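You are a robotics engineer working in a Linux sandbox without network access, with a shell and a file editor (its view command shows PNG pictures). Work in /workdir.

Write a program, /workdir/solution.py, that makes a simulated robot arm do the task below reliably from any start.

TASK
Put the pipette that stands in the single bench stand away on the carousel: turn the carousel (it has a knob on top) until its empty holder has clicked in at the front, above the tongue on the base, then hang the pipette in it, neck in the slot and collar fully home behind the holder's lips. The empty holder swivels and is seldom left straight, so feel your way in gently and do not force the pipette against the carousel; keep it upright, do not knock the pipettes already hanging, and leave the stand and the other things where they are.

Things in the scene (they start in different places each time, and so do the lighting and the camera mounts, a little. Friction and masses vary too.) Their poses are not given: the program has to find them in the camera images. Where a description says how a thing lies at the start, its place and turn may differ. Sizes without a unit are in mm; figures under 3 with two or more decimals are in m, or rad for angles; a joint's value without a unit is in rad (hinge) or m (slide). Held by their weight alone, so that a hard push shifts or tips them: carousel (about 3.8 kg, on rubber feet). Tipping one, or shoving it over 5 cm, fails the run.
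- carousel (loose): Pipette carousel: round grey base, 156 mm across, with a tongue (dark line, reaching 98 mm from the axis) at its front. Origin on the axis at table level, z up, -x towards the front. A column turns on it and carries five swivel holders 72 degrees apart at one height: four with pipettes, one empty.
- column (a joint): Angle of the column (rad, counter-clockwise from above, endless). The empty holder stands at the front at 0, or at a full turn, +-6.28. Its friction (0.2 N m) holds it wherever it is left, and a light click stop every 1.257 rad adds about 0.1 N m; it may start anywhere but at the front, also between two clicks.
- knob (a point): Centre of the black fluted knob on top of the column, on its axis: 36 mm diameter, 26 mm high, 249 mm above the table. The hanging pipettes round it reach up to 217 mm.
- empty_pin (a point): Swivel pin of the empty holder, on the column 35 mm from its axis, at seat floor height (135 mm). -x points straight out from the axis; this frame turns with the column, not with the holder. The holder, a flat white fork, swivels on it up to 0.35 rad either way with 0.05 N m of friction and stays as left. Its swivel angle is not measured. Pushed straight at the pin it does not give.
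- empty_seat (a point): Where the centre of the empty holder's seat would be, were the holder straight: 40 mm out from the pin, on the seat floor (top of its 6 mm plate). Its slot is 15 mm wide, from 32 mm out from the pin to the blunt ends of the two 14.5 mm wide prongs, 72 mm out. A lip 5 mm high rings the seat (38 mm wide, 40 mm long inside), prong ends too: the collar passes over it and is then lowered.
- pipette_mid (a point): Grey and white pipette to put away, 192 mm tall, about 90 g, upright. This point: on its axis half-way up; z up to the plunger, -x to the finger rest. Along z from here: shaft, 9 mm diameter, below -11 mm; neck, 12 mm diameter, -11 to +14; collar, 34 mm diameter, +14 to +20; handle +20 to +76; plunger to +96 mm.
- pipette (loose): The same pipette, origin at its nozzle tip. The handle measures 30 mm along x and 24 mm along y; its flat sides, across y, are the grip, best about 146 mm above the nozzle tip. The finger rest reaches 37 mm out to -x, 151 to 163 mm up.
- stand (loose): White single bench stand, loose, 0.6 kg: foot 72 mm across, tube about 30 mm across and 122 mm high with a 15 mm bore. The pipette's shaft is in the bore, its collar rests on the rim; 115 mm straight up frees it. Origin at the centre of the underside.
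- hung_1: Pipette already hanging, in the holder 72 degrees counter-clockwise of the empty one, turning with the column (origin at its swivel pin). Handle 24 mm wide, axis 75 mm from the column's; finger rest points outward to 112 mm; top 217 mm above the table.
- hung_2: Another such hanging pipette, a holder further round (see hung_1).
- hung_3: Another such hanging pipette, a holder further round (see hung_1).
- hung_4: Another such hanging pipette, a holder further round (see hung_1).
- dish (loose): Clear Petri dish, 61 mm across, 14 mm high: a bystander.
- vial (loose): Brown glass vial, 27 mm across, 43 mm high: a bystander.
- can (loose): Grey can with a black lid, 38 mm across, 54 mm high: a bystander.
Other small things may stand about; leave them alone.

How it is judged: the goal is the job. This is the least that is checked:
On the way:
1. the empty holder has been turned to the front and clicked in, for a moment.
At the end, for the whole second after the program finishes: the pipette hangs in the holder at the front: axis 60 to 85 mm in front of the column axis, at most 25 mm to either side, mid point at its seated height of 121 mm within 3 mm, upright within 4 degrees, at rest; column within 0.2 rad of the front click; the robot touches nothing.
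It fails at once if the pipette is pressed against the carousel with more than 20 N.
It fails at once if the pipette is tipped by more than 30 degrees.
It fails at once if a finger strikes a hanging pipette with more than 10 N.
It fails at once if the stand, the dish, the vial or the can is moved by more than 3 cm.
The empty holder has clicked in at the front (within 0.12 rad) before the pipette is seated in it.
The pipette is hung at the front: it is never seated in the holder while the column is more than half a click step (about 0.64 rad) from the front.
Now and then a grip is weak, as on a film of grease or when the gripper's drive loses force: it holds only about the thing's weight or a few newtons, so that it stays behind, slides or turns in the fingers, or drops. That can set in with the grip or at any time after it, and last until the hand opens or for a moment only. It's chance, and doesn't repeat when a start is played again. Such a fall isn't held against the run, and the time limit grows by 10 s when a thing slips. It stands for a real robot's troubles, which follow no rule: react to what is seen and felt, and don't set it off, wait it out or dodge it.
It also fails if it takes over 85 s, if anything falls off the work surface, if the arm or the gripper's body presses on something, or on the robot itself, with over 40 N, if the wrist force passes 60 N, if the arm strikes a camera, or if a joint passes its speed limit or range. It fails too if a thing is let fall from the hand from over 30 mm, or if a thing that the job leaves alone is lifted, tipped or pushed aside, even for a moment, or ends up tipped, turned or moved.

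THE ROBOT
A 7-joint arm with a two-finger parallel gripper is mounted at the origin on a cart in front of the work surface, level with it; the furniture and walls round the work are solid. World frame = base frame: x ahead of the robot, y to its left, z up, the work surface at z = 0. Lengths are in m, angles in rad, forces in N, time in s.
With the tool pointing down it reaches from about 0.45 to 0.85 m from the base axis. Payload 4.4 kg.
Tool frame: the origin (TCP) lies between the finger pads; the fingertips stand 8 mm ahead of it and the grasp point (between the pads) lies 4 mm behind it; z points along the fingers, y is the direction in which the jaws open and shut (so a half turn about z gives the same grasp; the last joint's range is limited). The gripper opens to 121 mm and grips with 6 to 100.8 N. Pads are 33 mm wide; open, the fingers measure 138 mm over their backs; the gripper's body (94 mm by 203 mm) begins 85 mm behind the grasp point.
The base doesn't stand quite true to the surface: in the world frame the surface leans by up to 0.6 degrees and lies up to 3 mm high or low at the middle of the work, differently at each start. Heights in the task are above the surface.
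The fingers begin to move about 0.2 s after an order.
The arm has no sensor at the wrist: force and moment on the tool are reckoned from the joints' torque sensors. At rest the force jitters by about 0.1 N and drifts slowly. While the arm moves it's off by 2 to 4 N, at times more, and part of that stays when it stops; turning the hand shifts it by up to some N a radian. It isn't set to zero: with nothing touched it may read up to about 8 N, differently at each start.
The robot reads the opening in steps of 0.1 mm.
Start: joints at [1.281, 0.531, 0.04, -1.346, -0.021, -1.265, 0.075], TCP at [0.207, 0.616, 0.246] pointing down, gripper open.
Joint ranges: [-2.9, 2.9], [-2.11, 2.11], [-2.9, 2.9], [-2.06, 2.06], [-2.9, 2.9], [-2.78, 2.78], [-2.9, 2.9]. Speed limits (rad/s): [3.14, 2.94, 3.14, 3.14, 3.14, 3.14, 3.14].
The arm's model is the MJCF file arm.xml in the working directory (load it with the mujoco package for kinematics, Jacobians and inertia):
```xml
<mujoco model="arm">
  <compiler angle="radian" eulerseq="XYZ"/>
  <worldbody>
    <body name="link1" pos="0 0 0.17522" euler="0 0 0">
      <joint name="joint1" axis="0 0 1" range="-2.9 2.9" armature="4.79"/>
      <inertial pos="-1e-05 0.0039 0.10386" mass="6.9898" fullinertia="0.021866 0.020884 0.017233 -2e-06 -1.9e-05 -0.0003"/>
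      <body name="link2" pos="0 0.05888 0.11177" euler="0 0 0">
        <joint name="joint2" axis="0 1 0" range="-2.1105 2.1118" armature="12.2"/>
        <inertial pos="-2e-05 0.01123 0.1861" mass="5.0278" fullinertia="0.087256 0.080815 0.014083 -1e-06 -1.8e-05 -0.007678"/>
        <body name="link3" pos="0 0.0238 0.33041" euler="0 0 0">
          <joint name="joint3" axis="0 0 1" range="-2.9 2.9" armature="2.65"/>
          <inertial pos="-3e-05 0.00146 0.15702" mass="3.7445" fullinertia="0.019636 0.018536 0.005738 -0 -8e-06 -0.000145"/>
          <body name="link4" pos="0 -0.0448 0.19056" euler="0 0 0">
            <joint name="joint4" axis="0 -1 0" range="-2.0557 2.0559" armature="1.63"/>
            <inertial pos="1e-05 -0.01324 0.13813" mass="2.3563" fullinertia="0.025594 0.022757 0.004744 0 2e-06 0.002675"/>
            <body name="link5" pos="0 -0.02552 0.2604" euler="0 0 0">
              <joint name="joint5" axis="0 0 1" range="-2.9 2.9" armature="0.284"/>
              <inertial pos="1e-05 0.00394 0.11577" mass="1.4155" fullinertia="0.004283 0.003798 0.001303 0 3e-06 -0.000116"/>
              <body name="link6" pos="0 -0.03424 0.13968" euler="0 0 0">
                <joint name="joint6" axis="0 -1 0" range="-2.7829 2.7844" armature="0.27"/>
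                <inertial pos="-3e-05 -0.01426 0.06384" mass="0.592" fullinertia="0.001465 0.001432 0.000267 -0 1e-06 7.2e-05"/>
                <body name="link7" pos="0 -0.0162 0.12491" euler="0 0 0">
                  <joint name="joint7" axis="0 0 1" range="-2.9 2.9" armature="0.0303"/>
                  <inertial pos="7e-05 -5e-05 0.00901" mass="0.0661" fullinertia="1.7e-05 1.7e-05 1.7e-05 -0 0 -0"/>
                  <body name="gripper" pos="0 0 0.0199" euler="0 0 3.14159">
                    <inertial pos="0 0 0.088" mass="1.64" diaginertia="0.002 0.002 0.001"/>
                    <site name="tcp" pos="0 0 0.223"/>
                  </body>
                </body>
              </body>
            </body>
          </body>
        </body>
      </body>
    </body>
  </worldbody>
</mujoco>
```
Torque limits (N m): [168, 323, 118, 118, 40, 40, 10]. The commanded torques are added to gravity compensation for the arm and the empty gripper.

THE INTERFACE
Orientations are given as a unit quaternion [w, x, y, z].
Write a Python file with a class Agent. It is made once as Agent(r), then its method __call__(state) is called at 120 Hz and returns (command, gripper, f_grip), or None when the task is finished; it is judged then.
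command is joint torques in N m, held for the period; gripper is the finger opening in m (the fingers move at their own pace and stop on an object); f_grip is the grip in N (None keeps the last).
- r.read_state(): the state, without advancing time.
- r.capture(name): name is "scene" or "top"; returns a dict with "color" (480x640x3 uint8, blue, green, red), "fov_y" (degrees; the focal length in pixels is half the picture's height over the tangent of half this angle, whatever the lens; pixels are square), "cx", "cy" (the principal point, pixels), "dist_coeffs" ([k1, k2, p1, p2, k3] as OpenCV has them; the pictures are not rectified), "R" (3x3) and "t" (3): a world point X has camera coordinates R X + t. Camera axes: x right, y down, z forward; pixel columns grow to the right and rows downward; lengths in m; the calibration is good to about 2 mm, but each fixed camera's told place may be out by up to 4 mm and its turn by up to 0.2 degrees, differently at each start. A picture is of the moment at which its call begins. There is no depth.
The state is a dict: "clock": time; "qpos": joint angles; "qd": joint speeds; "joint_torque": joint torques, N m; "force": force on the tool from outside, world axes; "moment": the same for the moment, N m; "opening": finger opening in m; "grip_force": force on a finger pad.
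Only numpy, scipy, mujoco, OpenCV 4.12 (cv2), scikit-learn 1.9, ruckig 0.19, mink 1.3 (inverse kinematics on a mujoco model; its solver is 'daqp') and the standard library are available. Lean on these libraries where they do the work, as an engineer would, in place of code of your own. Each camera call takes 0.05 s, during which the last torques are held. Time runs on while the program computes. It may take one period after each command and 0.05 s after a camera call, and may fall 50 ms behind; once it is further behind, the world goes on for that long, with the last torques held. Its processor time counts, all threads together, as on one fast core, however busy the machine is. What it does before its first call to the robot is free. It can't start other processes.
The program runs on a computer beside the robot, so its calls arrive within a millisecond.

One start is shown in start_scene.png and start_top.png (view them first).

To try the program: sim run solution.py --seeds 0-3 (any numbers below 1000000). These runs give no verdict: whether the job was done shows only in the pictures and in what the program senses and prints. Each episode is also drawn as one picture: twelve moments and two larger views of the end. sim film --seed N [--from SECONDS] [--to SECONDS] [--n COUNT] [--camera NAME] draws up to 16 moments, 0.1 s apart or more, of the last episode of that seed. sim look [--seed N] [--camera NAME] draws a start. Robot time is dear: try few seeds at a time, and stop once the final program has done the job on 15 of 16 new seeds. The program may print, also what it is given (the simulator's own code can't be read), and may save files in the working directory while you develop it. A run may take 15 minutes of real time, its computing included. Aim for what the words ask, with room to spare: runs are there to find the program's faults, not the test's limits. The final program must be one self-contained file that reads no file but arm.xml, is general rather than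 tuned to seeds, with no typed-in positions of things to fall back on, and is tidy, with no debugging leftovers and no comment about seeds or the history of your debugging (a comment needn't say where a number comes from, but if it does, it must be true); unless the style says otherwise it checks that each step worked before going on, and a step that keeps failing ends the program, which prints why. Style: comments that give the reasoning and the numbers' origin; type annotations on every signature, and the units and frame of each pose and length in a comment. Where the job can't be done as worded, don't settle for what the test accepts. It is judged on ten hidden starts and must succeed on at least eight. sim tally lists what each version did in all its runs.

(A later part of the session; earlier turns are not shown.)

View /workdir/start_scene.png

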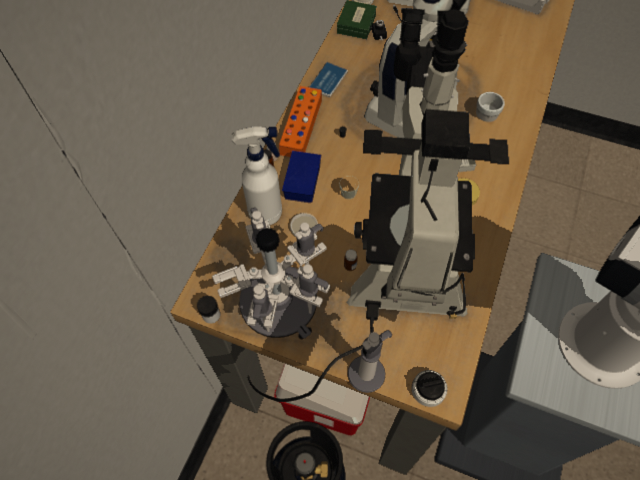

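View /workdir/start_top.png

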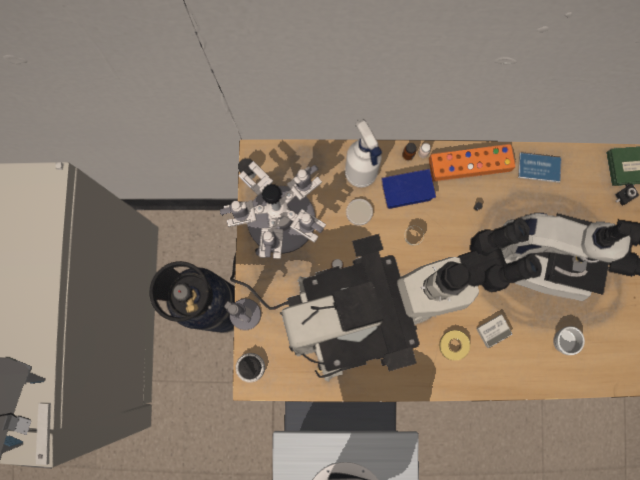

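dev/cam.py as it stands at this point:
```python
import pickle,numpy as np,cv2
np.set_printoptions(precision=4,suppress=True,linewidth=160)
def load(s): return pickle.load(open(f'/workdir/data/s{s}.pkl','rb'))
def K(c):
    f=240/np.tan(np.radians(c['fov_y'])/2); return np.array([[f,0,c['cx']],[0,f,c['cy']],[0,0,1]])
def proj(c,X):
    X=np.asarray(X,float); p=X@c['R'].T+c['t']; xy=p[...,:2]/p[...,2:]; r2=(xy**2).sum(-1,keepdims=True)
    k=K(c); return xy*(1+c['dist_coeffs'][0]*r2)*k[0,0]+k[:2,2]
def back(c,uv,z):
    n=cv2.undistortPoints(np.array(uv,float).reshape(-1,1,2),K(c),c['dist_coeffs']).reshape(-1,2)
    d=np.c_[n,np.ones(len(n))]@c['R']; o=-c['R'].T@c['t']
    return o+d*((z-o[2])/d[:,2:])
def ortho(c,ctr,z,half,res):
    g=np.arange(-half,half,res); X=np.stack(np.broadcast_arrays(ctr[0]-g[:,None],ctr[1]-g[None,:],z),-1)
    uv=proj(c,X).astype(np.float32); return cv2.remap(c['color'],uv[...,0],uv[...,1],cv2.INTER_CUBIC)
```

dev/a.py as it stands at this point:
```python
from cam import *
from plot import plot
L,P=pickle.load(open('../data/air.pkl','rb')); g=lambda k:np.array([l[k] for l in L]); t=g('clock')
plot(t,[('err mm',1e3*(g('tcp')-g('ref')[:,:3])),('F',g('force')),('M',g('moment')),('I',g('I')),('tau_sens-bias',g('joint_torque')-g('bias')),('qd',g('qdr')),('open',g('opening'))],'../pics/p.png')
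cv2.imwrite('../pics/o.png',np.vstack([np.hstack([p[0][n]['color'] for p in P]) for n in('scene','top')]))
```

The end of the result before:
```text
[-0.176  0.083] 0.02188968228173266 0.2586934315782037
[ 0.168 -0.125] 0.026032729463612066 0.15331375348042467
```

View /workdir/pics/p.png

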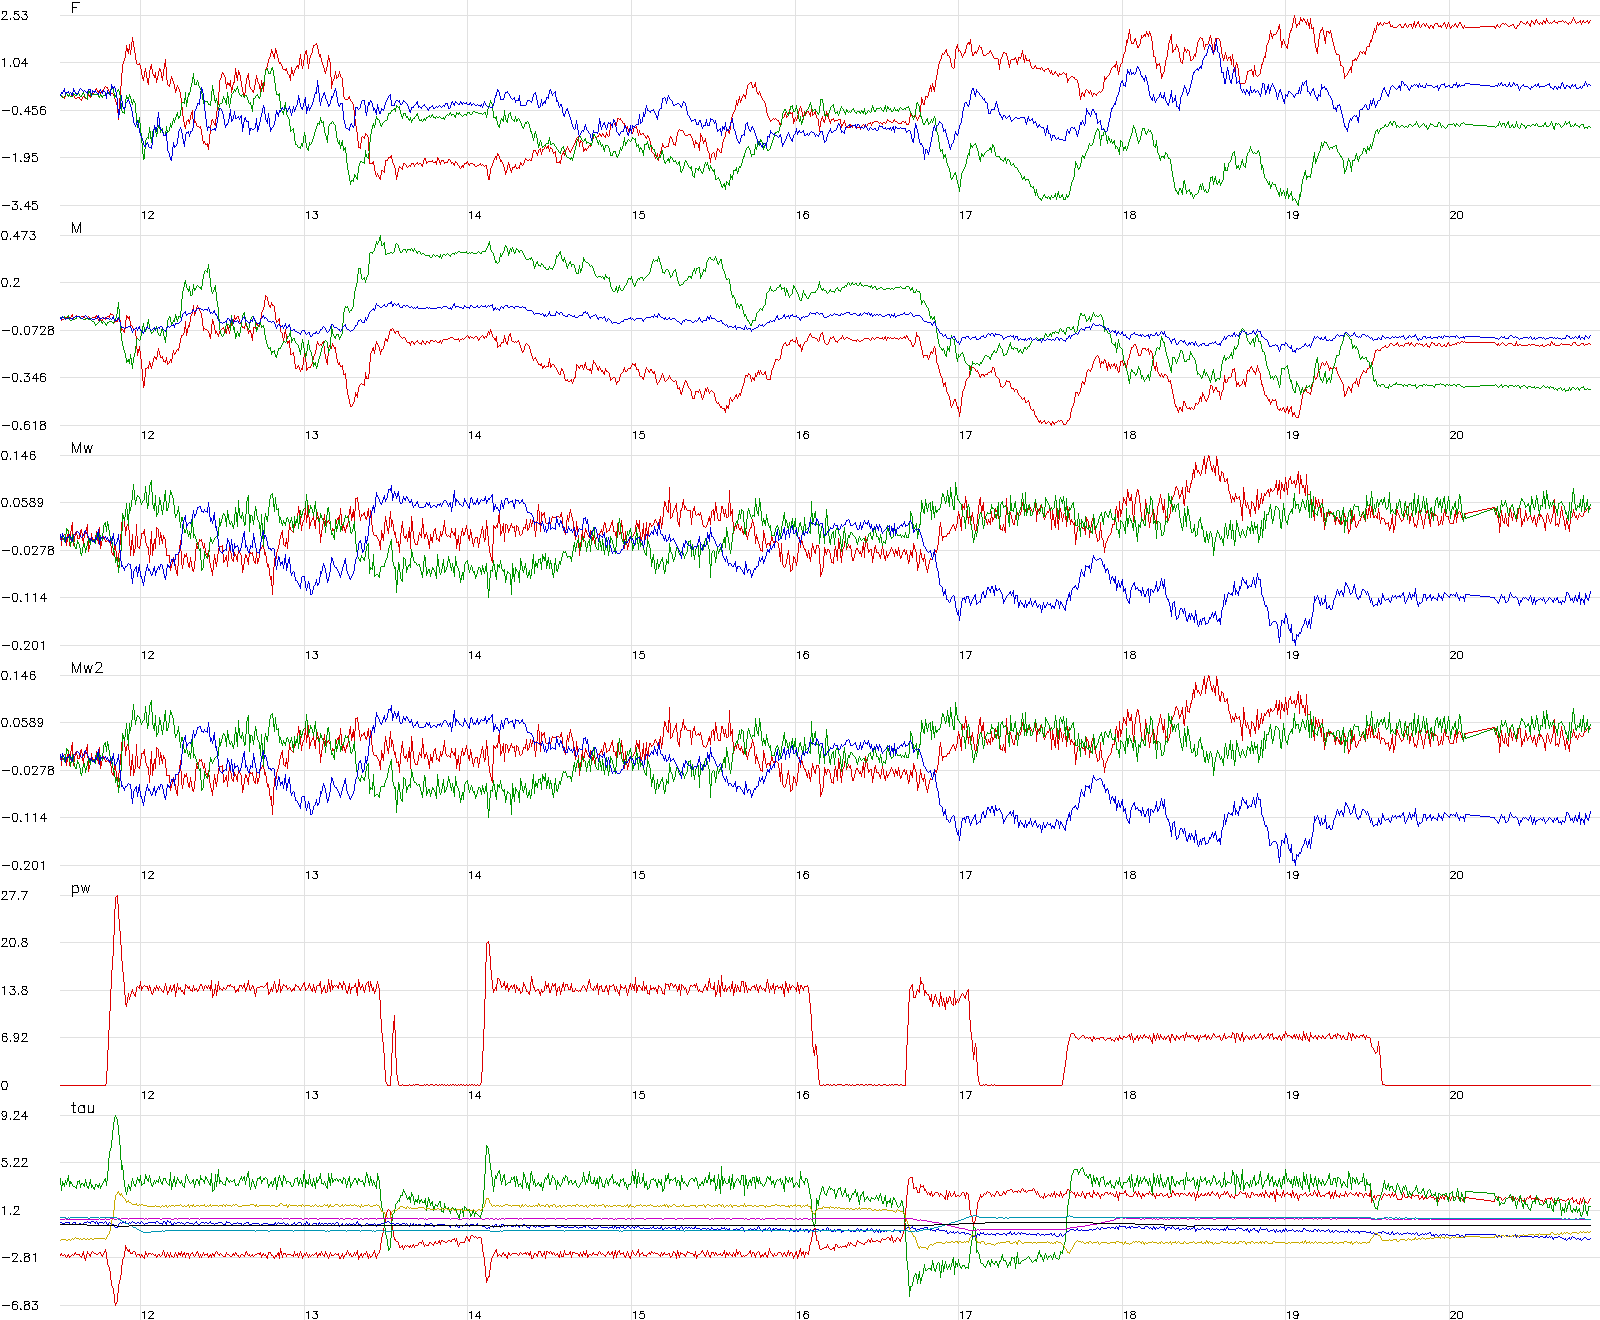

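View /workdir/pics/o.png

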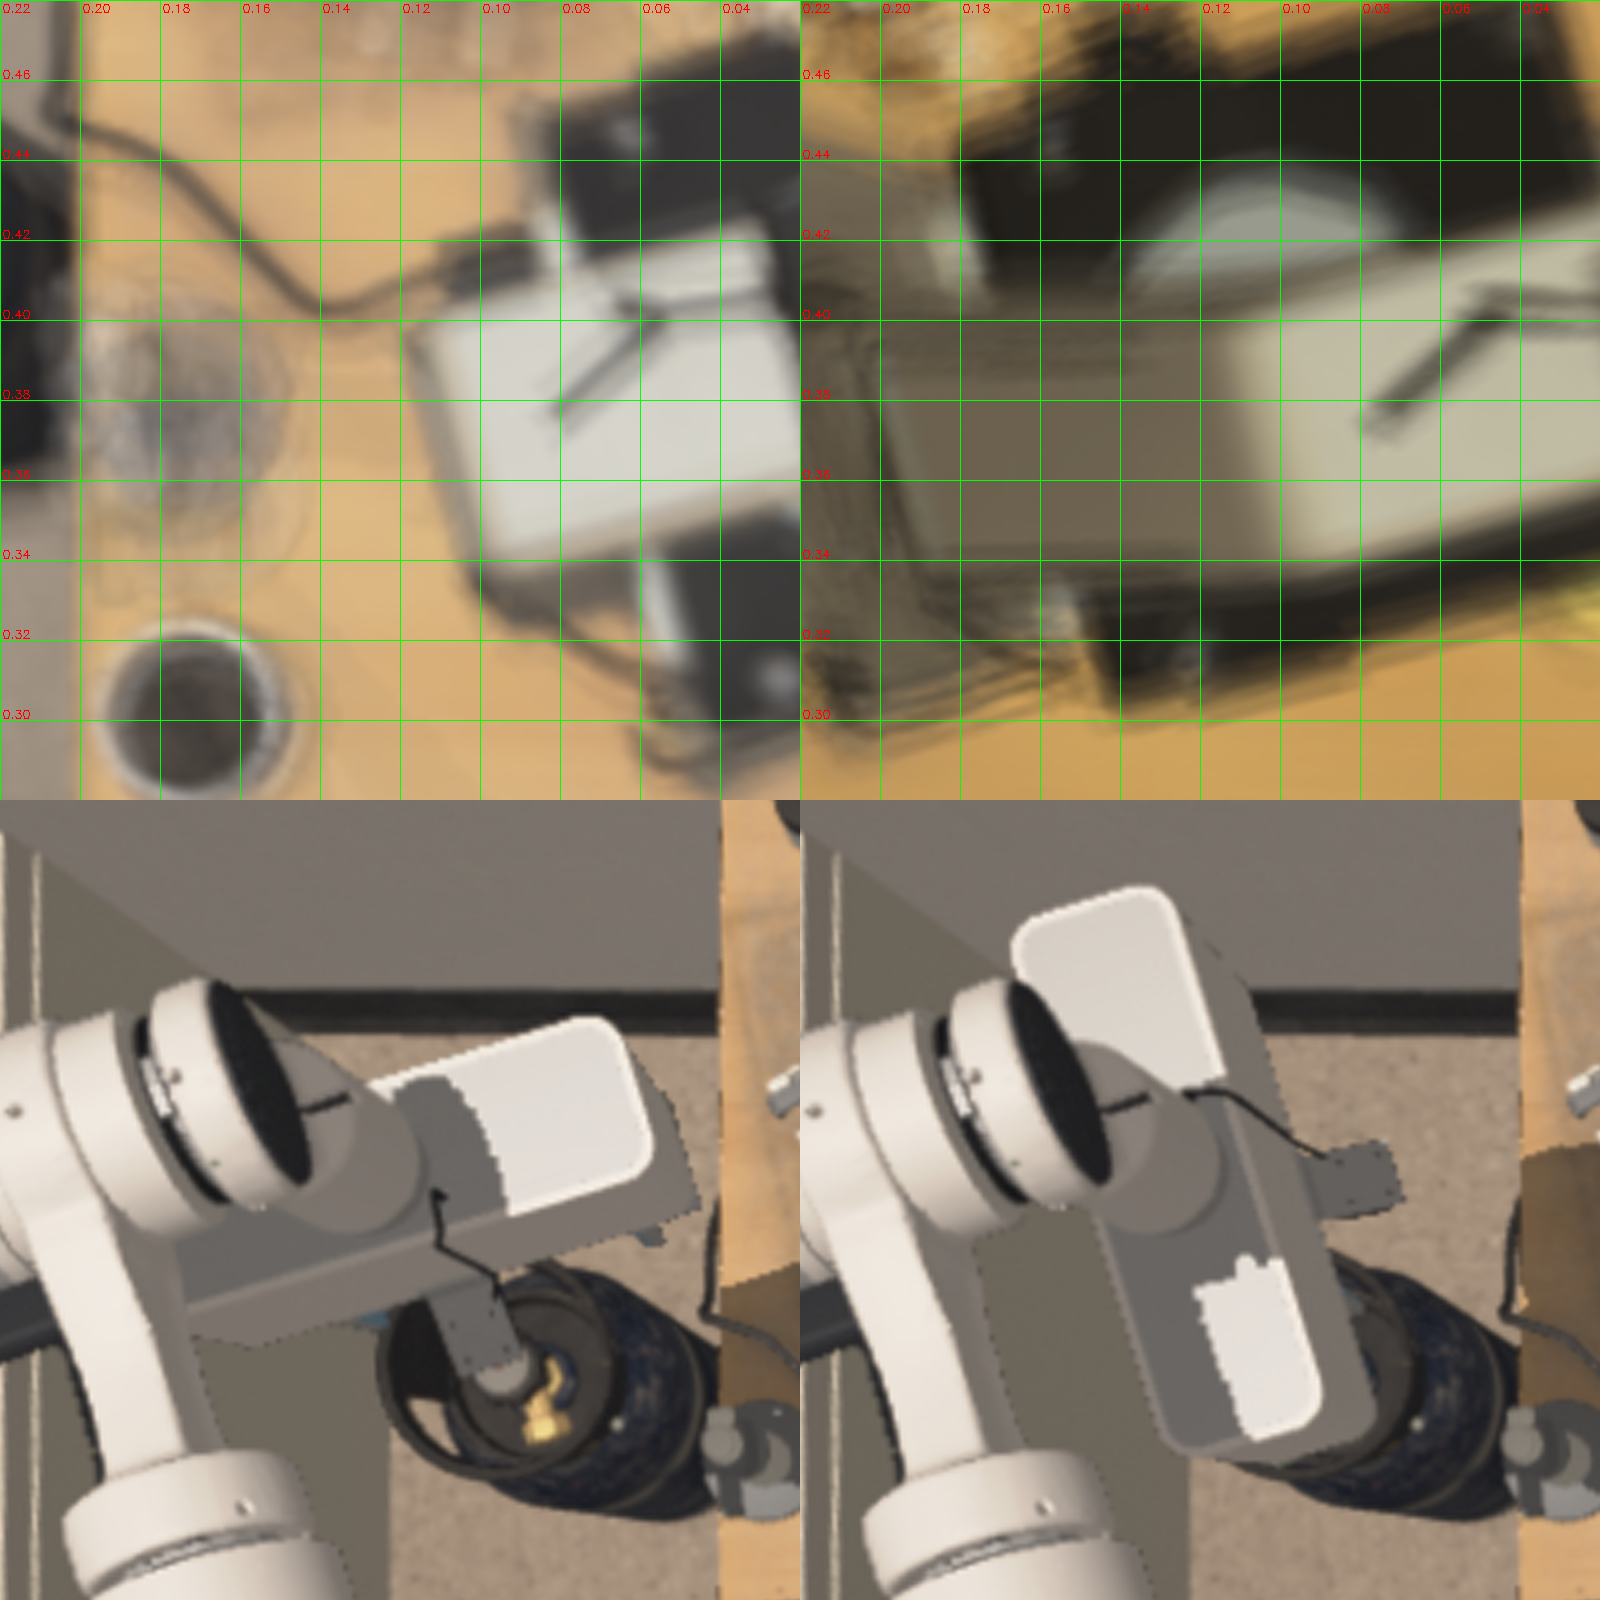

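```bash
cd /workdir/dev; cat > vis.py <<'E'
# ---------------------------------------------------------------- geometry
# Metres, from the task description unless marked "measured" (read off rectified pictures).
CLICK = 2 * np.pi / 5           # rad between holders
KNOB_RADIUS, KNOB_Z, KNOB_HEIGHT = 0.018, 0.249, 0.026
PIN_OUT = 0.035                 # swivel pin from the column's axis
SEAT_OUT = 0.040                # from the pin: centre of the seat,
SLOT_END = 0.032                # closed end of the slot,
PRONG_END = 0.072               # blunt ends of the prongs,
FORK_BACK = 0.017               # and back of the plate (measured)
SLOT_HALF, FORK_HALF = 0.0075, 0.022
SEAT_Z, LIP_Z = 0.135, 0.140    # seat floor and top of the lip above the table
MAX_SWIVEL = 0.35               # rad
RIM_Z = 0.122                   # the stand's rim above the table
FOOT_RADIUS = 0.036
# Heights on the pipette, above the underside of its collar (the face that it rests on).
GRIP_UP, REST_UP, TOP_UP, NECK_DOWN, TIP_DOWN = 0.036, 0.053, 0.094, 0.025, 0.110
SHAFT_RADIUS, NECK_RADIUS = 0.0045, 0.006
CAP_RADIUS = 0.0085             # the plunger's white cap (measured)
TONGUE_Z = 0.012                # top of the tongue above the table (measured)


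class Failure(Exception):
    """A step did not work; the message says why."""


def heading(angle: float | Array) -> Array:
    """Horizontal unit vector(s) (..., 2) at an angle (rad) counter-clockwise from world x."""
    return np.stack([np.cos(angle), np.sin(angle)], -1)


def wrap(angle: float) -> float:
    """The same angle (rad) within +-pi."""
    return (angle + np.pi) % (2 * np.pi) - np.pi


def place(local: Array, origin: Array, angle: float | Array) -> Array:
    """Points (n, 2) of a frame at `origin` (..., 2), turned by `angle` (...), in the world (..., n, 2); m, rad."""
    angle = np.asarray(angle)[..., None]
    return np.asarray(origin)[..., None, :] + local[:, :1] * heading(angle) + local[:, 1:] * heading(angle + np.pi / 2)


# ---------------------------------------------------------------- vision
@dataclass(frozen=True)
class Outline:
    """Level edges of a part: points (n, 2) and outward normals (n, 2) in the part's frame, m."""
    points: Array
    normals: Array

    def __add__(self, other: Outline) -> Outline:
        return Outline(np.vstack([self.points, other.points]), np.vstack([self.normals, other.normals]))


def circle(radius: float, count: int) -> Outline:
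    """A circle (radius in m) round the part's origin."""
    normals = heading(np.linspace(0, 2 * np.pi, count, endpoint=False))
    return Outline(radius * normals, normals)


def edge_pair(start: tuple[float, float], end: tuple[float, float], normal: tuple[float, float]) -> Outline:
    """A straight edge (m, part's frame) and its mirror image across x, sampled every 2 mm (about a pixel)."""
    points = np.linspace(start, end, round(np.hypot(*np.subtract(end, start)) / 0.002) + 1)
    normals = np.tile(normal, (len(points), 1))
    return Outline(points, normals) + Outline(points * [1, -1], normals * [1, -1])


# Forks have their origin at the pin and x outward; the finger rest (12 mm wide, measured) lies along x.
FORK = (edge_pair((FORK_BACK + 0.002, FORK_HALF), (PRONG_END - 0.002, FORK_HALF), (0, 1))
        + edge_pair((PRONG_END, SLOT_HALF + 0.002), (PRONG_END, FORK_HALF - 0.002), (1, 0))
        + edge_pair((FORK_BACK, 0.010), (FORK_BACK, FORK_HALF - 0.002), (-1, 0)))
SLOT = (edge_pair((SLOT_END + 0.002, SLOT_HALF), (PRONG_END - 0.002, SLOT_HALF), (0, -1))
        + edge_pair((SLOT_END, 0.001), (SLOT_END, 0.005), (1, 0)))
FINGER_REST = edge_pair((0.018, 0.006), (0.034, 0.006), (0, 1))
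CAP, KNOB, FOOT = circle(CAP_RADIUS, 24), circle(KNOB_RADIUS, 48), circle(FOOT_RADIUS, 48)


class View:
    """One camera's picture, looked up by world position."""

    def __init__(self, shot: dict, shift: Array) -> None:
        # shift (2,), m, world: where this camera shows a thing, less where the thing is.
        self.rotation, self.translation = shot["R"], shot["t"] + shot["R"] @ np.r_[shift, 0]
        self.eye = -self.rotation.T @ self.translation  # m, world
        self.focal = shot["color"].shape[0] / 2 / np.tan(np.radians(shot["fov_y"]) / 2)
        self.principal, self.distortion = np.array([shot["cx"], shot["cy"]]), shot["dist_coeffs"]
        blue, green, red = cv2.split(cv2.GaussianBlur(shot["color"].astype(np.float32), (0, 0), 0.6))
        # The orange bench has little blue, so blue tells white parts from it. Being a ratio,
        # `grey` (high off the bench, low on it) takes no notice of shadows.
        self.white = blue / np.percentile(blue, 99.5)
        self.black = -np.log(np.maximum(red, blue) + 10) / 3
        self.grey = 2 * (blue - red) / (blue + green + red + 15)

    def sample(self, image: Array, xy: Array, z: float | Array) -> Array:
        """Values of `image` at the world points xy (..., 2), at heights z (...); m."""
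        camera = xy @ self.rotation[:, :2].T + np.asarray(z)[..., None] * self.rotation[:, 2] + self.translation
        x, y = camera[..., 0] / camera[..., 2], camera[..., 1] / camera[..., 2]
        k1, k2, p1, p2, k3 = self.distortion
        r2 = x * x + y * y
        radial = 1 + r2 * (k1 + r2 * (k2 + r2 * k3))
        column = (x * radial + 2 * p1 * x * y + p2 * (r2 + 2 * x * x)) * self.focal + self.principal[0]
        row = (y * radial + 2 * p2 * x * y + p1 * (r2 + 2 * y * y)) * self.focal + self.principal[1]
        return ndimage.map_coordinates(image, [row, column], order=1, mode="nearest")

    def edges(self, image: Array, outline: Outline, origin: Array, angle: float | Array, z: float,
              depth: float = 0.0, reach: float = 0.0015) -> Array:
        """How much higher `image` is `reach` inside the outline than outside it: 0 for no edge, about 0.5 for a plain one.

        The part lies at origin (..., 2) and angle (...) with its top at z (m, rad, world). Where a
        side faces the camera, the silhouette is that side's lower edge, `depth` further down.
        """
        points, normals = place(outline.points, origin, angle), place(outline.normals, np.zeros(2), angle)
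        height = z - depth * (np.sum((self.eye[:2] - points) * normals, -1) > 0)
        step = self.sample(image, points - reach * normals, height) - self.sample(image, points + reach * normals, height)
        # The root keeps a few strong edges from outvoting many faint ones.
        return np.mean(step / np.sqrt(np.abs(step) + 0.05), -1)


def refine(score: Callable[[Array], float], start: Array, steps: list[float]) -> Array:
    """The maximum of `score` nearest `start`; `steps` are the parameters' first trial steps."""
    unit = np.eye(len(steps))
    found = optimize.minimize(lambda u: -score(start + u * steps), np.zeros(len(steps)), method="Nelder-Mead",
                              options={"initial_simplex": np.vstack([0 * unit[0], unit]), "xatol": 0.03, "fatol": 1e-3})
    return start + found.x * steps


def grid(centre: Array, half: float, step: float) -> Array:
    """A square of world points (n, n, 2) round `centre`; m."""
    line = np.arange(-half, half + step / 2, step)
    return centre + np.stack(np.meshgrid(line, line, indexing="ij"), -1)


def candidates(maps: list[Array], points: Array, slack: int, count: int) -> Array:
    """The `count` best of the grid `points` (m, world) at which every camera's map peaks, give or take `slack` cells."""
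    joint = np.min([ndimage.maximum_filter(m, 2 * slack + 1) for m in maps], 0)
    joint = ndimage.gaussian_filter(joint, slack)
    peaks = joint == ndimage.maximum_filter(joint, 4 * slack + 1)
    return points[peaks][np.argsort(-joint[peaks])[:count]]


def blob_map(view: View, image: Array, points: Array, z: float, radius: float) -> Array:
    """Response to a disc of `radius` at height z, over the grid `points` (difference of Gaussians); m, world."""
    level = view.sample(image, points, z)
    sigma = 0.55 * radius / (points[1, 0, 0] - points[0, 0, 0])
    return cv2.GaussianBlur(level, (0, 0), sigma) - cv2.GaussianBlur(level, (0, 0), 1.8 * sigma)


def best_spot(score: Callable[[Array], Array], near: Array, half: float) -> Array:
    """The point (m, world) within +-half of `near` that scores best."""
    points = grid(near, half, 0.0015).reshape(-1, 2)
    return refine(score, points[np.argmax(score(points))], [0.001, 0.001])


def knob_in(view: View, near: Array) -> Array:
    """The knob's axis (m, world) as this camera shows it. Its rounded edges take 3 mm off its height at each end."""
    return best_spot(lambda xy: view.edges(view.black, KNOB, xy, 0.0, KNOB_Z + 0.010, 0.020, 0.002), near, 0.012)


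def empty_score(view: View, axis: Array, angle: float | Array, swivel: float | Array) -> Array:
    """Fit of an empty fork whose pin lies at `angle` (rad, world) from `axis` (m, world)."""
    pin = axis + PIN_OUT * heading(angle)
    return (view.edges(view.white, FORK, pin, angle + swivel, LIP_Z, 0.004)
            + view.edges(view.white, SLOT, pin, angle + swivel, SEAT_Z + 0.001, 0.002)) / 2


def hung_score(view: View, axis: Array, angle: float | Array) -> Array:
    """Fit of the four full holders, given the direction (rad, world) of the empty one from `axis` (m, world)."""
    angles = np.asarray(angle)[..., None] + CLICK * np.arange(1, 5)
    forks = view.edges(view.white, FORK, axis + PIN_OUT * heading(angles), angles, LIP_Z, 0.004)
    caps = view.edges(view.white, CAP, axis + (PIN_OUT + SEAT_OUT) * heading(angles), 0.0, SEAT_Z + TOP_UP - 0.012, 0.003)
    return np.mean(forks + caps, -1) / 2
E
cat > head.py <<'E'
from __future__ import annotations
from collections.abc import Callable, Generator
from dataclasses import dataclass
import cv2, mink, mujoco, numpy as np, ruckig
from scipy import ndimage, optimize
Array=np.ndarray
E
cat > t1.py <<'E'
exec(open('head.py').read()+open('vis.py').read().replace('TOP_UP - 0.012','TOP_UP').replace('0.036, 0.053, 0.094','0.036, 0.053, 0.082'))
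from cam import load,ortho
import time
D=[]
for s in range(12):
    d=load(s); t0=time.time(); V=[View(d[n][0],np.zeros(2)) for n in('scene','top')]
    P=grid(np.array([0.55,0]),0.4,0.004)
    C=candidates([blob_map(v,v.black,P,KNOB_Z,KNOB_RADIUS) for v in V],P,2,4)
    res=[]
    A=np.radians(np.arange(0,360,2.)); S=np.linspace(-.35,.35,11)
    for c in C:
        K=[knob_in(v,c) for v in V]
        sc=sum(hung_score(v,k,A)[:,None]*2+empty_score(v,k,A[:,None]+0*S,S) for v,k in zip(V,K))/6
        i,j=np.unravel_index(sc.argmax(),sc.shape); alt=sc[np.abs(wrap(A-A[i]))>.5].max()
        res.append((sc.max(),alt,K,A[i],S[j]))
    t1=time.time()-t0
    b=max(res,key=lambda r:r[0]); F=[]
    for v,k in zip(V,b[2]):
        F.append(refine(lambda p:2*hung_score(v,p[:2],p[2])+empty_score(v,p[:2],p[2],p[3]),np.r_[k,b[3],b[4]],[.001,.001,.02,.04]))
    print(s,np.round([r[0] for r in res],2),round(b[1],2),b[2][1],'ax-knob',1e3*(F[0][:2]-b[2][0]),1e3*(F[1][:2]-b[2][1]),F[0][2:],F[1][2:],round(t1,2))
    D.append(np.r_[1e3*(F[0][:2]-b[2][0]),1e3*(F[1][:2]-b[2][1])])
D=np.array(D);print(D.mean(0),D.std(0),(D[:,:2]-D[:,2:]).std(0))
E
python t1.py
```

```text
0 [0.31 0.04 0.03 0.04] 0.21 [0.632  0.1027] ax-knob [ 0.2561 -0.0804] [-1.4007  1.9884] [ 0.8443 -0.3492] [ 0.8195 -0.3585] 1.02
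1 [0.28 0.04 0.04 0.05] 0.21 [0.6499 0.1312] ax-knob [-0.051   0.2097] [0.0129 0.817 ] [5.3426 0.2274] [5.3393 0.2266] 0.98
2 [0.28 0.06 0.05 0.06] 0.23 [0.6518 0.1226] ax-knob [ 1.3771 -0.9799] [1.5956 0.0566] [5.411  0.1252] [5.4082 0.1102] 0.99
3 [0.3  0.05 0.05 0.04] 0.27 [0.597  0.1171] ax-knob [ 0.3651 -0.4362] [-0.4606  1.0007] [5.6334 0.035 ] [5.6363 0.027 ] 0.7
4 [0.29 0.06 0.05 0.04] 0.27 [0.6121 0.1034] ax-knob [-0.3813 -0.4962] [-1.2401 -0.3003] [5.4529 0.0951] [5.443  0.0987] 0.65
5 [0.28 0.05 0.04 0.03] 0.22 [0.6241 0.1446] ax-knob [-0.8964  1.7214] [-0.9915  2.4835] [5.5121 0.2981] [5.5116 0.2803] 0.78
6 [0.25 0.04 0.04 0.04] 0.21 [0.6099 0.1324] ax-knob [3.1992 1.279 ] [2.1199 1.8634] [3.8146 0.2995] [3.8269 0.3053] 0.7
7 [0.3  0.04 0.05 0.03] 0.27 [0.6172 0.1499] ax-knob [ 0.2211 -2.805 ] [ 0.6271 -0.2749] [ 4.7663 -0.0753] [ 4.7647 -0.0804] 0.73
8 [0.28 0.03 0.05 0.03] 0.22 [0.6315 0.1312] ax-knob [1.977 0.348] [2.2021 1.2207] [ 4.7014 -0.2401] [ 4.7047 -0.2675] 0.69
9 [0.3  0.05 0.03 0.03] 0.22 [0.648 0.126] ax-knob [ 1.1821 -0.2064] [1.8086 0.5539] [4.0989 0.1537] [4.0908 0.1565] 0.65
10 [0.28 0.06 0.02 0.03] 0.21 [0.6138 0.0978] ax-knob [-1.2042 -0.3265] [-0.9283 -0.5083] [6.0424 0.1364] [6.0455 0.129 ] 0.64
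11 [0.29 0.05 0.05 0.03] 0.24 [0.5959 0.103 ] ax-knob [ 0.5032 -1.1103] [-0.9796 -0.4073] [ 0.0251 -0.1476] [ 0.0299 -0.1787] 0.65
[ 0.5457 -0.2402  0.1971  0.7078] [1.182  1.1077 1.3418 0.9849] [0.7536 0.7206]
```

```bash
cd /workdir/dev; sed -i 's/TOP_UP - 0.012/TOP_UP/; s/0.036, 0.053, 0.094/0.036, 0.053, 0.082/' vis.py; cat >> t1.py <<'E'
E
cat > t2.py <<'E'
exec(open('head.py').read()+open('vis.py').read())
from cam import load,ortho,proj
def draw(c,ctr,items,half=62,f=6):
    u=proj(c,ctr).astype(int); x0,y0=u-half
    im=cv2.resize(c['color'][y0:y0+2*half,x0:x0+2*half],None,fx=f,fy=f,interpolation=cv2.INTER_CUBIC)
    for xy,z,col in items:
        xy=xy.reshape(-1,2)
        for p in (proj(c,np.c_[xy,np.full(len(xy),z)])-[x0,y0]+.5)*f: cv2.circle(im,tuple(int(a) for a in p),1,col,-1)
    return im
if __name__=='__main__':
  rows=[]
  for s,c,a,sw in((6,(.61,.132),3.82,.3),(7,(.617,.15),4.766,-.08)):
    d=load(s); r=[]
    for n in('scene','top'):
        v=View(d[n][0],np.zeros(2)); k=knob_in(v,np.array(c))
        p=refine(lambda p:2*hung_score(v,p[:2],p[2])+empty_score(v,p[:2],p[2],p[3]),np.r_[k,a,sw],[.001,.001,.02,.04])
        A=p[2]+CLICK*np.arange(5); S=np.r_[p[3],0,0,0,0]
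        r.append(draw(d[n][0],np.r_[k,.15],[(place(KNOB.points,k,0.),.259,(0,255,0)),(place(KNOB.points,k,0.),.239,(0,255,255)),(place((FORK+SLOT).points,p[:2]+PIN_OUT*heading(A),A+S),.139,(0,0,255)),(place(CAP.points,p[:2]+.075*heading(A[1:]),0.),.217,(255,0,0))]))
    rows.append(np.hstack(r))
  cv2.imwrite('../pics/o.png',np.vstack(rows))
E
python t2.py
```

View /workdir/pics/o.png

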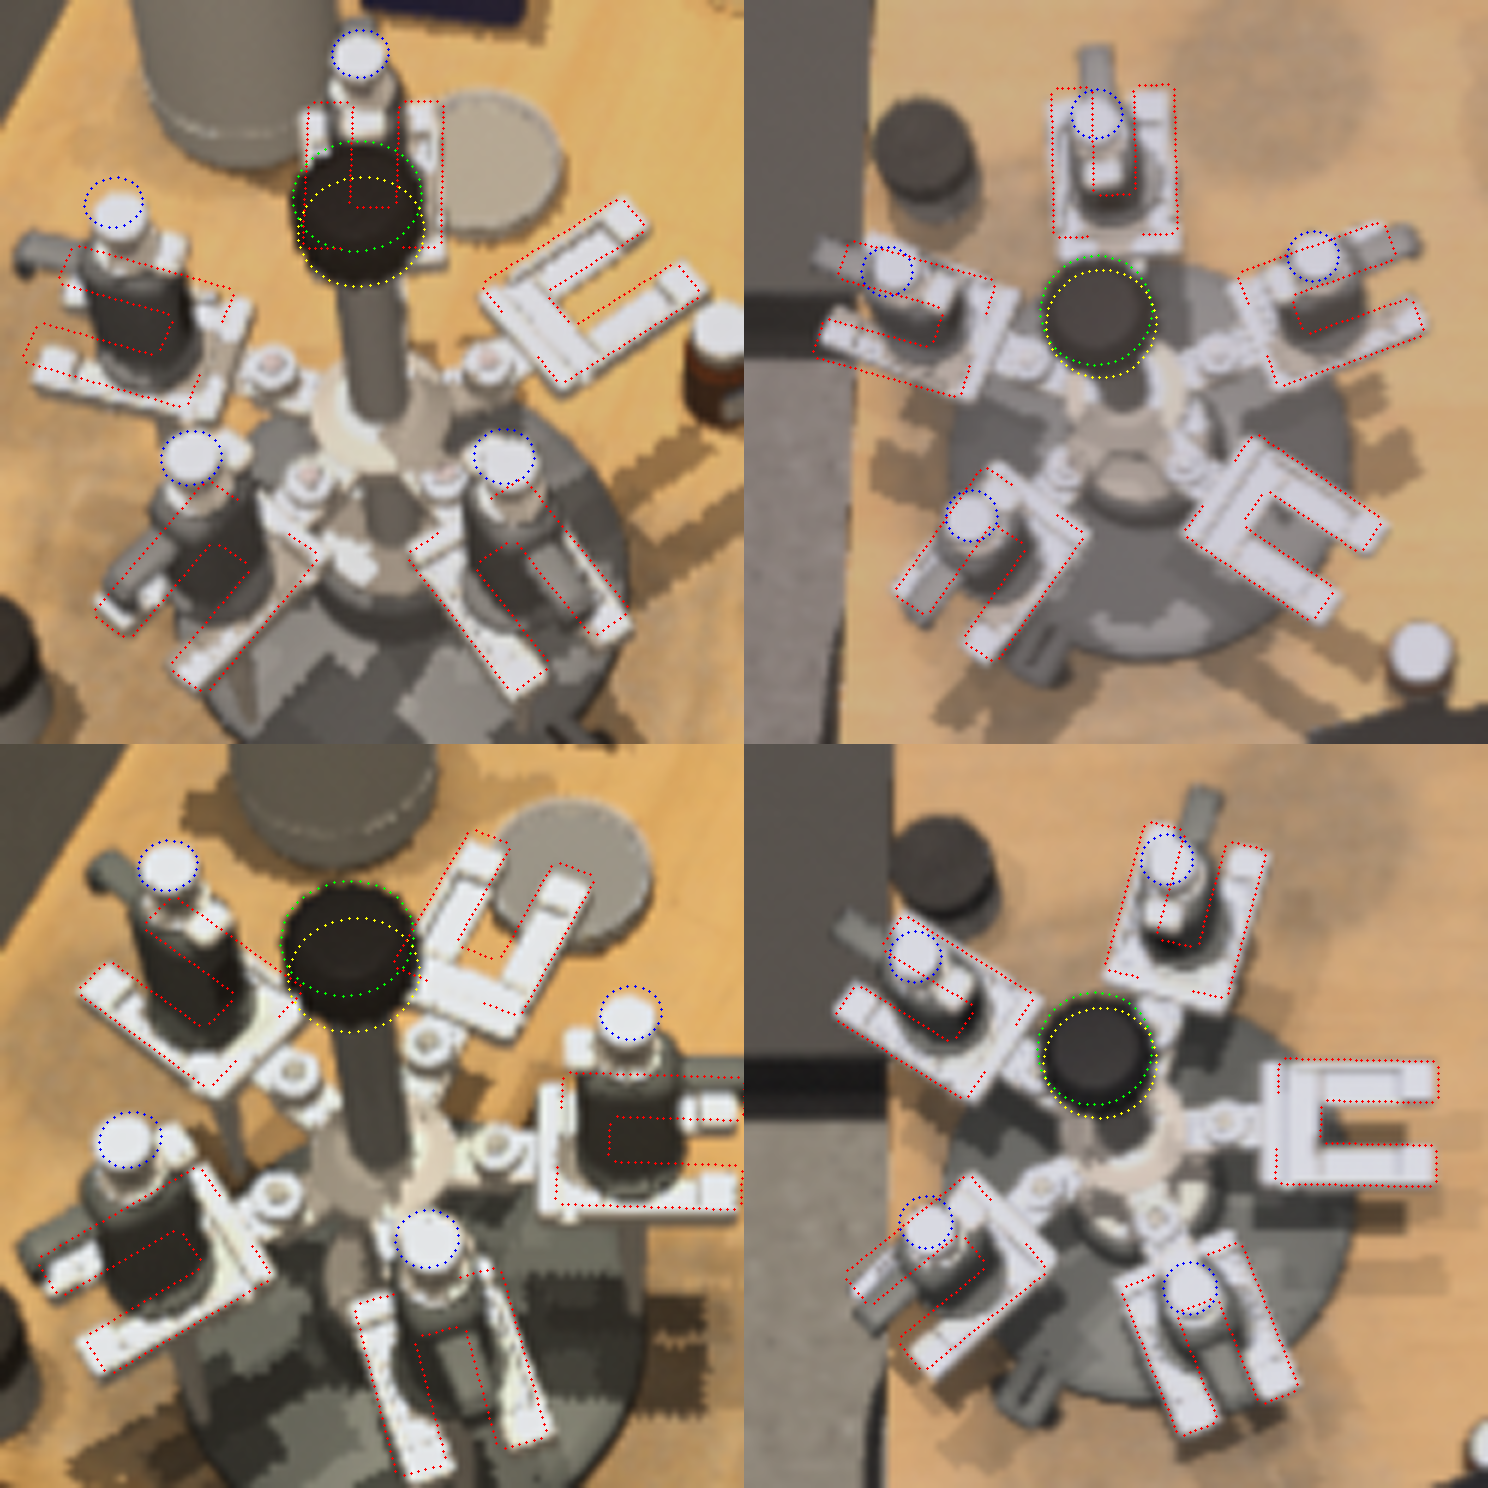

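```bash
cd /workdir/dev; cat > t3.py <<'E'
exec(open('head.py').read()+open('vis.py').read())
from cam import load
import pickle
init=[(.632,.1027,.83,-.35),(.65,.131,5.34,.227),(.652,.1226,5.41,.12),(.597,.117,5.635,.03),(.612,.103,5.45,.1),(.624,.1446,5.51,.29),(.61,.132,3.82,.3),(.617,.15,4.765,-.08),(.6315,.131,4.70,-.25),(.648,.126,4.095,.155),(.614,.098,6.044,.13),(.596,.103,.027,-.16)]
V=[View(load(s)[n][0],np.zeros(2)) for s in range(12) for n in('scene','top')]
K=[knob_in(v,np.array(init[i//2][:2])) for i,v in enumerate(V)]
Pp=[np.r_[k,init[i//2][2:]] for i,k in enumerate(K)]
def mk(g):
    b,e,h,z,dp,sh,sz,sd,cr,cz,cd,se=g
    def ep(a,b_,n,N):
        p=np.linspace(a,b_,N);n=np.tile(n,(N,1));return Outline(p,n)+Outline(p*[1,-1],n*[1,-1])
    F=ep((.017,h),(.07,h),(0,1),27)+ep((e,.0095),(e,.02),(1,0),6)+ep((b,.01),(b,.02),(-1,0),6)
    S=ep((.034,sh),(.07,sh),(0,-1),19)+ep((se,.001),(se,.005),(1,0),3); C=circle(cr,24)
    def sc(v,p):
        A=p[2]+CLICK*np.arange(5);pin=p[:2]+PIN_OUT*heading(A);Sw=np.r_[p[3],0,0,0,0]
        return v.edges(v.white,F,pin,A+Sw,z,dp).sum()+v.edges(v.white,S,pin[0],A[0]+p[3],sz,sd)+.6*v.edges(v.white,C,p[:2]+.075*heading(A[1:]),0.,cz,cd).sum()
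    return sc
g=np.array([.0135,.072,.022,.140,.004,.0075,.136,.002,.008,.216,.003,.032])
for it in range(3):
    sc=mk(g); Pp=[refine(lambda p:sc(v,p),p0,[.001,.001,.01,.03]) for v,p0 in zip(V,Pp)]
    D=1e3*np.array([p[:2]-k for p,k in zip(Pp,K)]).reshape(12,4); A=np.array([p[2:] for p in Pp]).reshape(12,2,2)
    print(D.mean(0).round(2),D.std(0).round(2),(D[:,:2]-D[:,2:]).std(0).round(2),(A[:,0]-A[:,1]).std(0))
    for rep in range(2):
      for i in range(len(g)):
        c=g[i]+np.linspace(-.003,.003,13)
        g[i]=c[np.argmax([sum(f(v,p) for v,p in zip(V,Pp)) for f in [mk(np.r_[g[:i],x,g[i+1:]]) for x in c]])]
    print((1e3*g).round(1))
print(D.round(1))
for r in(.017,.018,.019):
  for h in(.016,.020,.026):
    O=circle(r,48); print(r,h,np.mean([v.edges(v.black,O,best_spot(lambda xy:v.edges(v.black,O,xy,0.,KNOB_Z+h/2,h,.002),k,.002),0.,KNOB_Z+h/2,h,.002) for v,k in zip(V,K)]))
E
python t3.py
```

```text
[ 0.61 -0.33  0.3   0.61] [1.07 1.07 0.96 0.86] [0.58 0.59] [0.0082 0.011 ]
[ 12.5  71.5  22.  139.    3.    8.  135.    1.5   7.  216.5   3.   31.5]
[ 0.5  -0.17  0.26  0.61] [0.96 1.07 0.84 0.93] [0.53 0.41] [0.0067 0.0098]
[ 12.5  71.5  22.  138.5   2.    8.  134.5   1.5   7.  217.    3.   32. ]
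[0.39 0.   0.22 0.61] [0.95 1.06 0.85 0.92] [0.54 0.38] [0.0063 0.008 ]
[ 12.5  71.5  22.  138.    1.    8.  134.    1.    7.  217.5   3.5  32. ]
[[ 0.5  0.2 -0.4  1.4]
 [ 0.   0.4 -0.   0.7]
 [ 1.2 -0.9  1.4  0.1]
 [ 0.8  0.1  0.1  0.8]
 [-0.5 -0.5 -0.9 -0.2]
 [-0.9  2.2 -0.4  2.6]
 [ 2.4  1.7  1.6  1.9]
 [ 0.5 -1.9  0.4 -0.6]
 [ 1.2  0.2  1.   0.4]
 [ 0.2 -0.1  1.1  0.3]
 [-1.1 -0.4 -1.   0.5]
 [ 0.5 -1.  -0.3 -0.6]]
0.017 0.016 0.5030439
0.017 0.02 0.4994916
0.017 0.026 0.44993687
0.018 0.016 0.49566564
0.018 0.02 0.4617811
0.018 0.026 0.38564482
0.019 0.016 0.43849042
0.019 0.02 0.38553557
0.019 0.026 0.32598487
```

```bash
cd /workdir/dev; python - <<'E'
s=open('vis.py').read()
s=s.replace('FORK_BACK = 0.017','FORK_BACK = 0.0125').replace('CAP_RADIUS = 0.0085 ','CAP_RADIUS = 0.007  ').replace('LIP_Z, 0.004','LIP_Z - 0.001, 0.003').replace('SEAT_Z + 0.001, 0.002','SEAT_Z, 0.002').replace('circle(KNOB_RADIUS, 48)','circle(KNOB_RADIUS - 0.001, 48)').replace('KNOB_Z + 0.010, 0.020','KNOB_Z + 0.009, 0.018')
open('vis.py','w').write(s)
E
cat > t4.py <<'E'
exec(open('t3.py').read().split('def mk')[0])
for i,(v,k,p) in enumerate(zip(V,K,Pp)):
    h=refine(lambda p:hung_score(v,p[:2],p[2]),p[:3],[.001,.001,.01])
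    out=[]
    for j in range(5):
        a=h[2]+j*CLICK; pin=h[:2]+PIN_OUT*heading(a)
        if j==0:
            e=refine(lambda q:v.edges(v.white,FORK,q[:2],q[2],.139,.003)+v.edges(v.white,SLOT,q[:2],q[2],.135,.002),np.r_[pin,a+p[3]],[.001,.001,.02])
            out+=[1e3*(e[:2]-pin)@heading(a),1e3*(e[:2]-pin)@heading(a+np.pi/2),e[2]-a]
        else:
            c=pin+.04*heading(a); e=best_spot(lambda xy:v.edges(v.white,CAP,xy,0.,.217,.003),c,.003); out+=[1e3*(e-c)@heading(a),1e3*(e-c)@heading(a+np.pi/2)]
    print(i//2,(1e3*(h[:2]-k)).round(1),np.round(out[:3],2),np.round(out[3:],1))
E
python t4.py
```

```text
0 [0.2 0.4] [ 0.83  0.85 -0.38] [ 0.2  0.6  0.6 -4.7 -0.   1.2  0.  -1.6]
0 [-0.8  1.5] [ 0.55 -1.23 -0.33] [-0.9  0.8  0.1 -2.5  1.3  4.2  2.  -0.8]
1 [-0.2  0.1] [ 0.65 -0.37  0.23] [-0.5 -0.5 -0.6  0.4 -0.5 -1.1 -0.2  1.1]
1 [-0.2  0.4] [-0.11 -0.1   0.24] [-0.1 -0.3 -0.4  0.9 -0.1 -2.   0.8  1.8]
2 [ 0.7 -1. ] [-1.33  2.2   0.09] [-0.  -0.8  0.4 -0.2  0.8  2.  -1.4 -1.2]
2 [ 1.1 -0. ] [-1.57 -0.54  0.12] [ 0.5 -1.3  0.7 -0.2  1.2  2.7  0.6  0.3]
3 [0.1 0.5] [ 1.82 -0.34  0.03] [-0.  -0.2 -1.2  3.   0.2 -3.   0.6  0.3]
3 [-0.3  0.5] [ 1.05 -0.87  0.04] [-0.1  0.2 -0.8  1.6  4.   0.5  0.6  0.7]
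4 [-0.5 -0.6] [ 0.07 -2.16  0.13] [ 0.8 -0.   0.7 -7.1  0.2 -0.4  0.2 -0.8]
4 [-0.8  0.2] [-0.16 -3.06  0.15] [ 0.1 -0.   0.9  0.7 -0.2  0.1  0.8  0.7]
5 [-1.1  1.9] [ 1.46 -0.25  0.3 ] [ 0.2  0.4 -2.2  0.9 -0.5 -0.5  1.4 -0.4]
5 [-0.4  2.7] [ 1.39 -1.97  0.32] [ 0.2  0.7 -2.3  0.5  4.2  4.4  2.4  1. ]
6 [2.7 1.4] [ 3.31 -1.9   0.36] [ 0.3  0.6 -2.5  2.2 -0.9 -2.3  2.   0.5]
6 [2.1 1.7] [ 3.26 -0.53  0.34] [ 1.5  0.5 -1.6  0.3 -2.3 -3.8  1.2 -1.1]
7 [ 0.5 -1.8] [-2.77 -1.55 -0.05] [-0.4 -0.9  1.3 -1.2  0.7  2.1 -0.4 -1.1]
7 [ 0.5 -0.9] [-1.68 -1.13 -0.05] [ 0.2 -1.1  1.8 -0.5  1.2  1.7  0.1  0.1]
8 [1.2 0.5] [ 0.7  -2.23 -0.19] [-0.9  1.7 -0.8 -0.3  0.2 -1.1  1.6  0.5]
8 [1.1 0.5] [ 0.52 -1.86 -0.21] [-1.   1.  -0.9 -1.1  0.4 -1.3  1.6  0.9]
9 [ 0.3 -0.3] [ 0.37 -2.33  0.21] [-0.9  0.9 -0.3 -0.   0.1 -4.7  0.8 -0.7]
9 [1.1 0.5] [ 1.13 -2.07  0.2 ] [-0.6  0.6 -1.3 -0.1 -0.9 -3.9  1.1 -0.7]
10 [-1.2 -0.2] [-0.07 -0.34  0.13] [ 0.8 -0.6 -0.6  1.1 -0.6 -5.4  0.1  0.2]
10 [-1.4  0.8] [ 0.53 -1.46  0.15] [ 0.1 -1.1 -1.   0.4 -0.5 -4.5  0.8  1.5]
11 [ 2.6 -1.1] [-2.22  2.66 -0.15] [ 0.8  0.3  2.4  4.7  0.3 -0.1 -1.9 -0.3]
11 [-0.1 -0.3] [ 0.17 -0.38 -0.18] [ 0.1 -5.9  0.6 -0.3 -1.  -0.4 -0.3 -0.9]
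```

```bash
cd /workdir/dev; cat > t5.py <<'E'
exec(open('t3.py').read().split('def mk')[0])
import time
def holders(v,axis,ang,sw,full,br=.007,bz=.14):
    pin=axis+PIN_OUT*heading(ang)
    f=v.edges(v.white,FORK,pin,ang+sw,.139,.003)
    b=v.edges(v.white,circle(br,16),pin,0.,bz,.002)
    return f+.3*b+np.where(full,.5*v.edges(v.white,CAP,pin+.04*heading(ang+sw),0.,.217,.003),v.edges(v.white,SLOT,pin,ang+sw,.135,.002))
full=np.arange(5)>0
R=[]
for i,(v,k,p) in enumerate(zip(V,K,Pp)):
    t=time.time()
    S=np.linspace(-.36,.36,25); A=p[2]+CLICK*np.arange(5)
    s0=S[holders(v,k,A[:,None]+0*S,S,full[:,None]).argmax(1)]
    u=np.r_[.001,.001,.02,[.03]*5]; x0=np.r_[k,p[2],s0]
    def cost(x):
        q=x0+x*u; return -holders(v,q[:2],q[2]+CLICK*np.arange(5),q[3:],full).sum()
    r=optimize.minimize(cost,np.zeros(8),method='BFGS',options=dict(eps=.05,gtol=2e-3)); q=x0+r.x*u
    a=q[2];pin=q[:2]+PIN_OUT*heading(a)
    e=refine(lambda q:v.edges(v.white,FORK,q[:2],q[2],.139,.003)+v.edges(v.white,SLOT,q[:2],q[2],.135,.002),np.r_[pin,a+q[3]],[.001,.001,.02])
    de=1e3*(e[:2]+.055*heading(e[2])-pin-.055*heading(a+q[3]))
    print(i//2,(1e3*(q[:2]-k)).round(1),q[2:].round(3),de.round(1),r.nfev,round(time.time()-t,2)); R.append(q)
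for br in(.005,.006,.007,.008,.009):
    print(br,[round(float(np.mean([v.edges(v.white,circle(br,16),q[:2]+PIN_OUT*heading(q[2]+CLICK*np.arange(5)),0.,bz,.002) for v,q in zip(V,R)])),3) for bz in(.132,.135,.138,.141,.144,.147)])
E
python t5.py
```

```text
0 [-0.1  0.6] [ 0.809 -0.315  0.064 -0.057  0.105  0.023] [0.3 0.1] 759 0.58
0 [0.2 0.9] [ 0.815 -0.322  0.053 -0.072  0.085  0.005] [0.2 0.1] 785 0.51
1 [-0.2 -0.9] [ 5.357  0.214 -0.012 -0.003 -0.076 -0.012] [-0.1  0. ] 857 0.57
1 [-0.3 -0.1] [ 5.363  0.203 -0.042 -0.019 -0.096 -0.023] [-0.4  0.4] 207 0.17
2 [0.9 0.5] [ 5.389  0.146 -0.001  0.034  0.119  0.028] [-0.   0.1] 803 0.54
2 [0.8 1.4] [5.387 0.136 0.005 0.029 0.113 0.056] [-0.2  0.2] 777 0.51
3 [ 1.1 -0.7] [ 5.631  0.03   0.009  0.067 -0.086 -0.003] [ 0.2 -0.2] 579 0.38
3 [ 0.6 -0.1] [ 5.609  0.073  0.059  0.099 -0.059  0.041] [-0.1  0. ] 659 0.43
4 [-0.6 -0.6] [ 5.397  0.184  0.107 -0.058  0.106  0.099] [ 0.1 -0.1] 813 0.53
4 [-0.8 -0.2] [ 5.374  0.212  0.128 -0.029  0.119  0.115] [-0.3  0.3] 740 0.48
5 [-0.1  0.7] [ 5.489  0.339  0.1    0.08  -0.014  0.014] [ 0.1 -0.1] 803 0.53
5 [0.6 0.9] [ 5.501  0.31   0.082  0.045 -0.058 -0.027] [-0.7  0.6] 620 0.4
6 [-0.2  0.4] [ 3.819  0.344  0.073  0.072 -0.105 -0.05 ] [ 0.  -0.1] 730 0.46
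6 [-0.2 -0.1] [ 3.819  0.34   0.089  0.071 -0.105 -0.065] [-0.1 -0.3] 704 0.45
7 [ 0.7 -0.1] [ 4.732 -0.03   0.008 -0.004  0.126  0.068] [0.1 1. ] 687 0.45
7 [1.1 0.9] [ 4.738 -0.041  0.001  0.007  0.122  0.074] [ 0.  -0.2] 848 0.54
8 [-0.1 -0.2] [ 4.7   -0.202  0.066 -0.031 -0.058  0.023] [ 0.  -0.1] 615 0.39
8 [-0.3 -0.1] [ 4.698 -0.215  0.074 -0.024 -0.06   0.027] [ 0.1 -0. ] 740 0.48
9 [-0.5 -0.5] [ 4.046  0.27   0.137  0.093 -0.028  0.078] [0.1 0.2] 261 0.17
9 [-0.  -0.4] [ 4.049  0.249  0.136  0.085 -0.034  0.057] [0.1 0.2] 812 0.51
10 [-0.8 -0.2] [ 6.005  0.186  0.064  0.109 -0.088  0.062] [-0.4  0. ] 423 0.28
10 [-0.5  0.2] [ 5.996  0.199  0.098  0.111 -0.074  0.08 ] [-0.3  0.1] 776 0.51
11 [0.6 0.1] [-0.002 -0.132 -0.079  0.09   0.062  0.028] [-0.3  0.1] 351 0.24
11 [ 0.4 -0.1] [ 0.009 -0.151 -0.097  0.069  0.043  0.019] [-0.3  0.1] 396 0.26
0.005 [0.083, 0.093, 0.09, 0.071, 0.054, 0.063]
0.006 [0.067, 0.131, 0.181, 0.191, 0.148, 0.104]
0.007 [0.051, 0.132, 0.216, 0.245, 0.214, 0.136]
0.008 [0.055, 0.113, 0.193, 0.238, 0.221, 0.151]
0.009 [0.082, 0.111, 0.151, 0.186, 0.179, 0.141]
```

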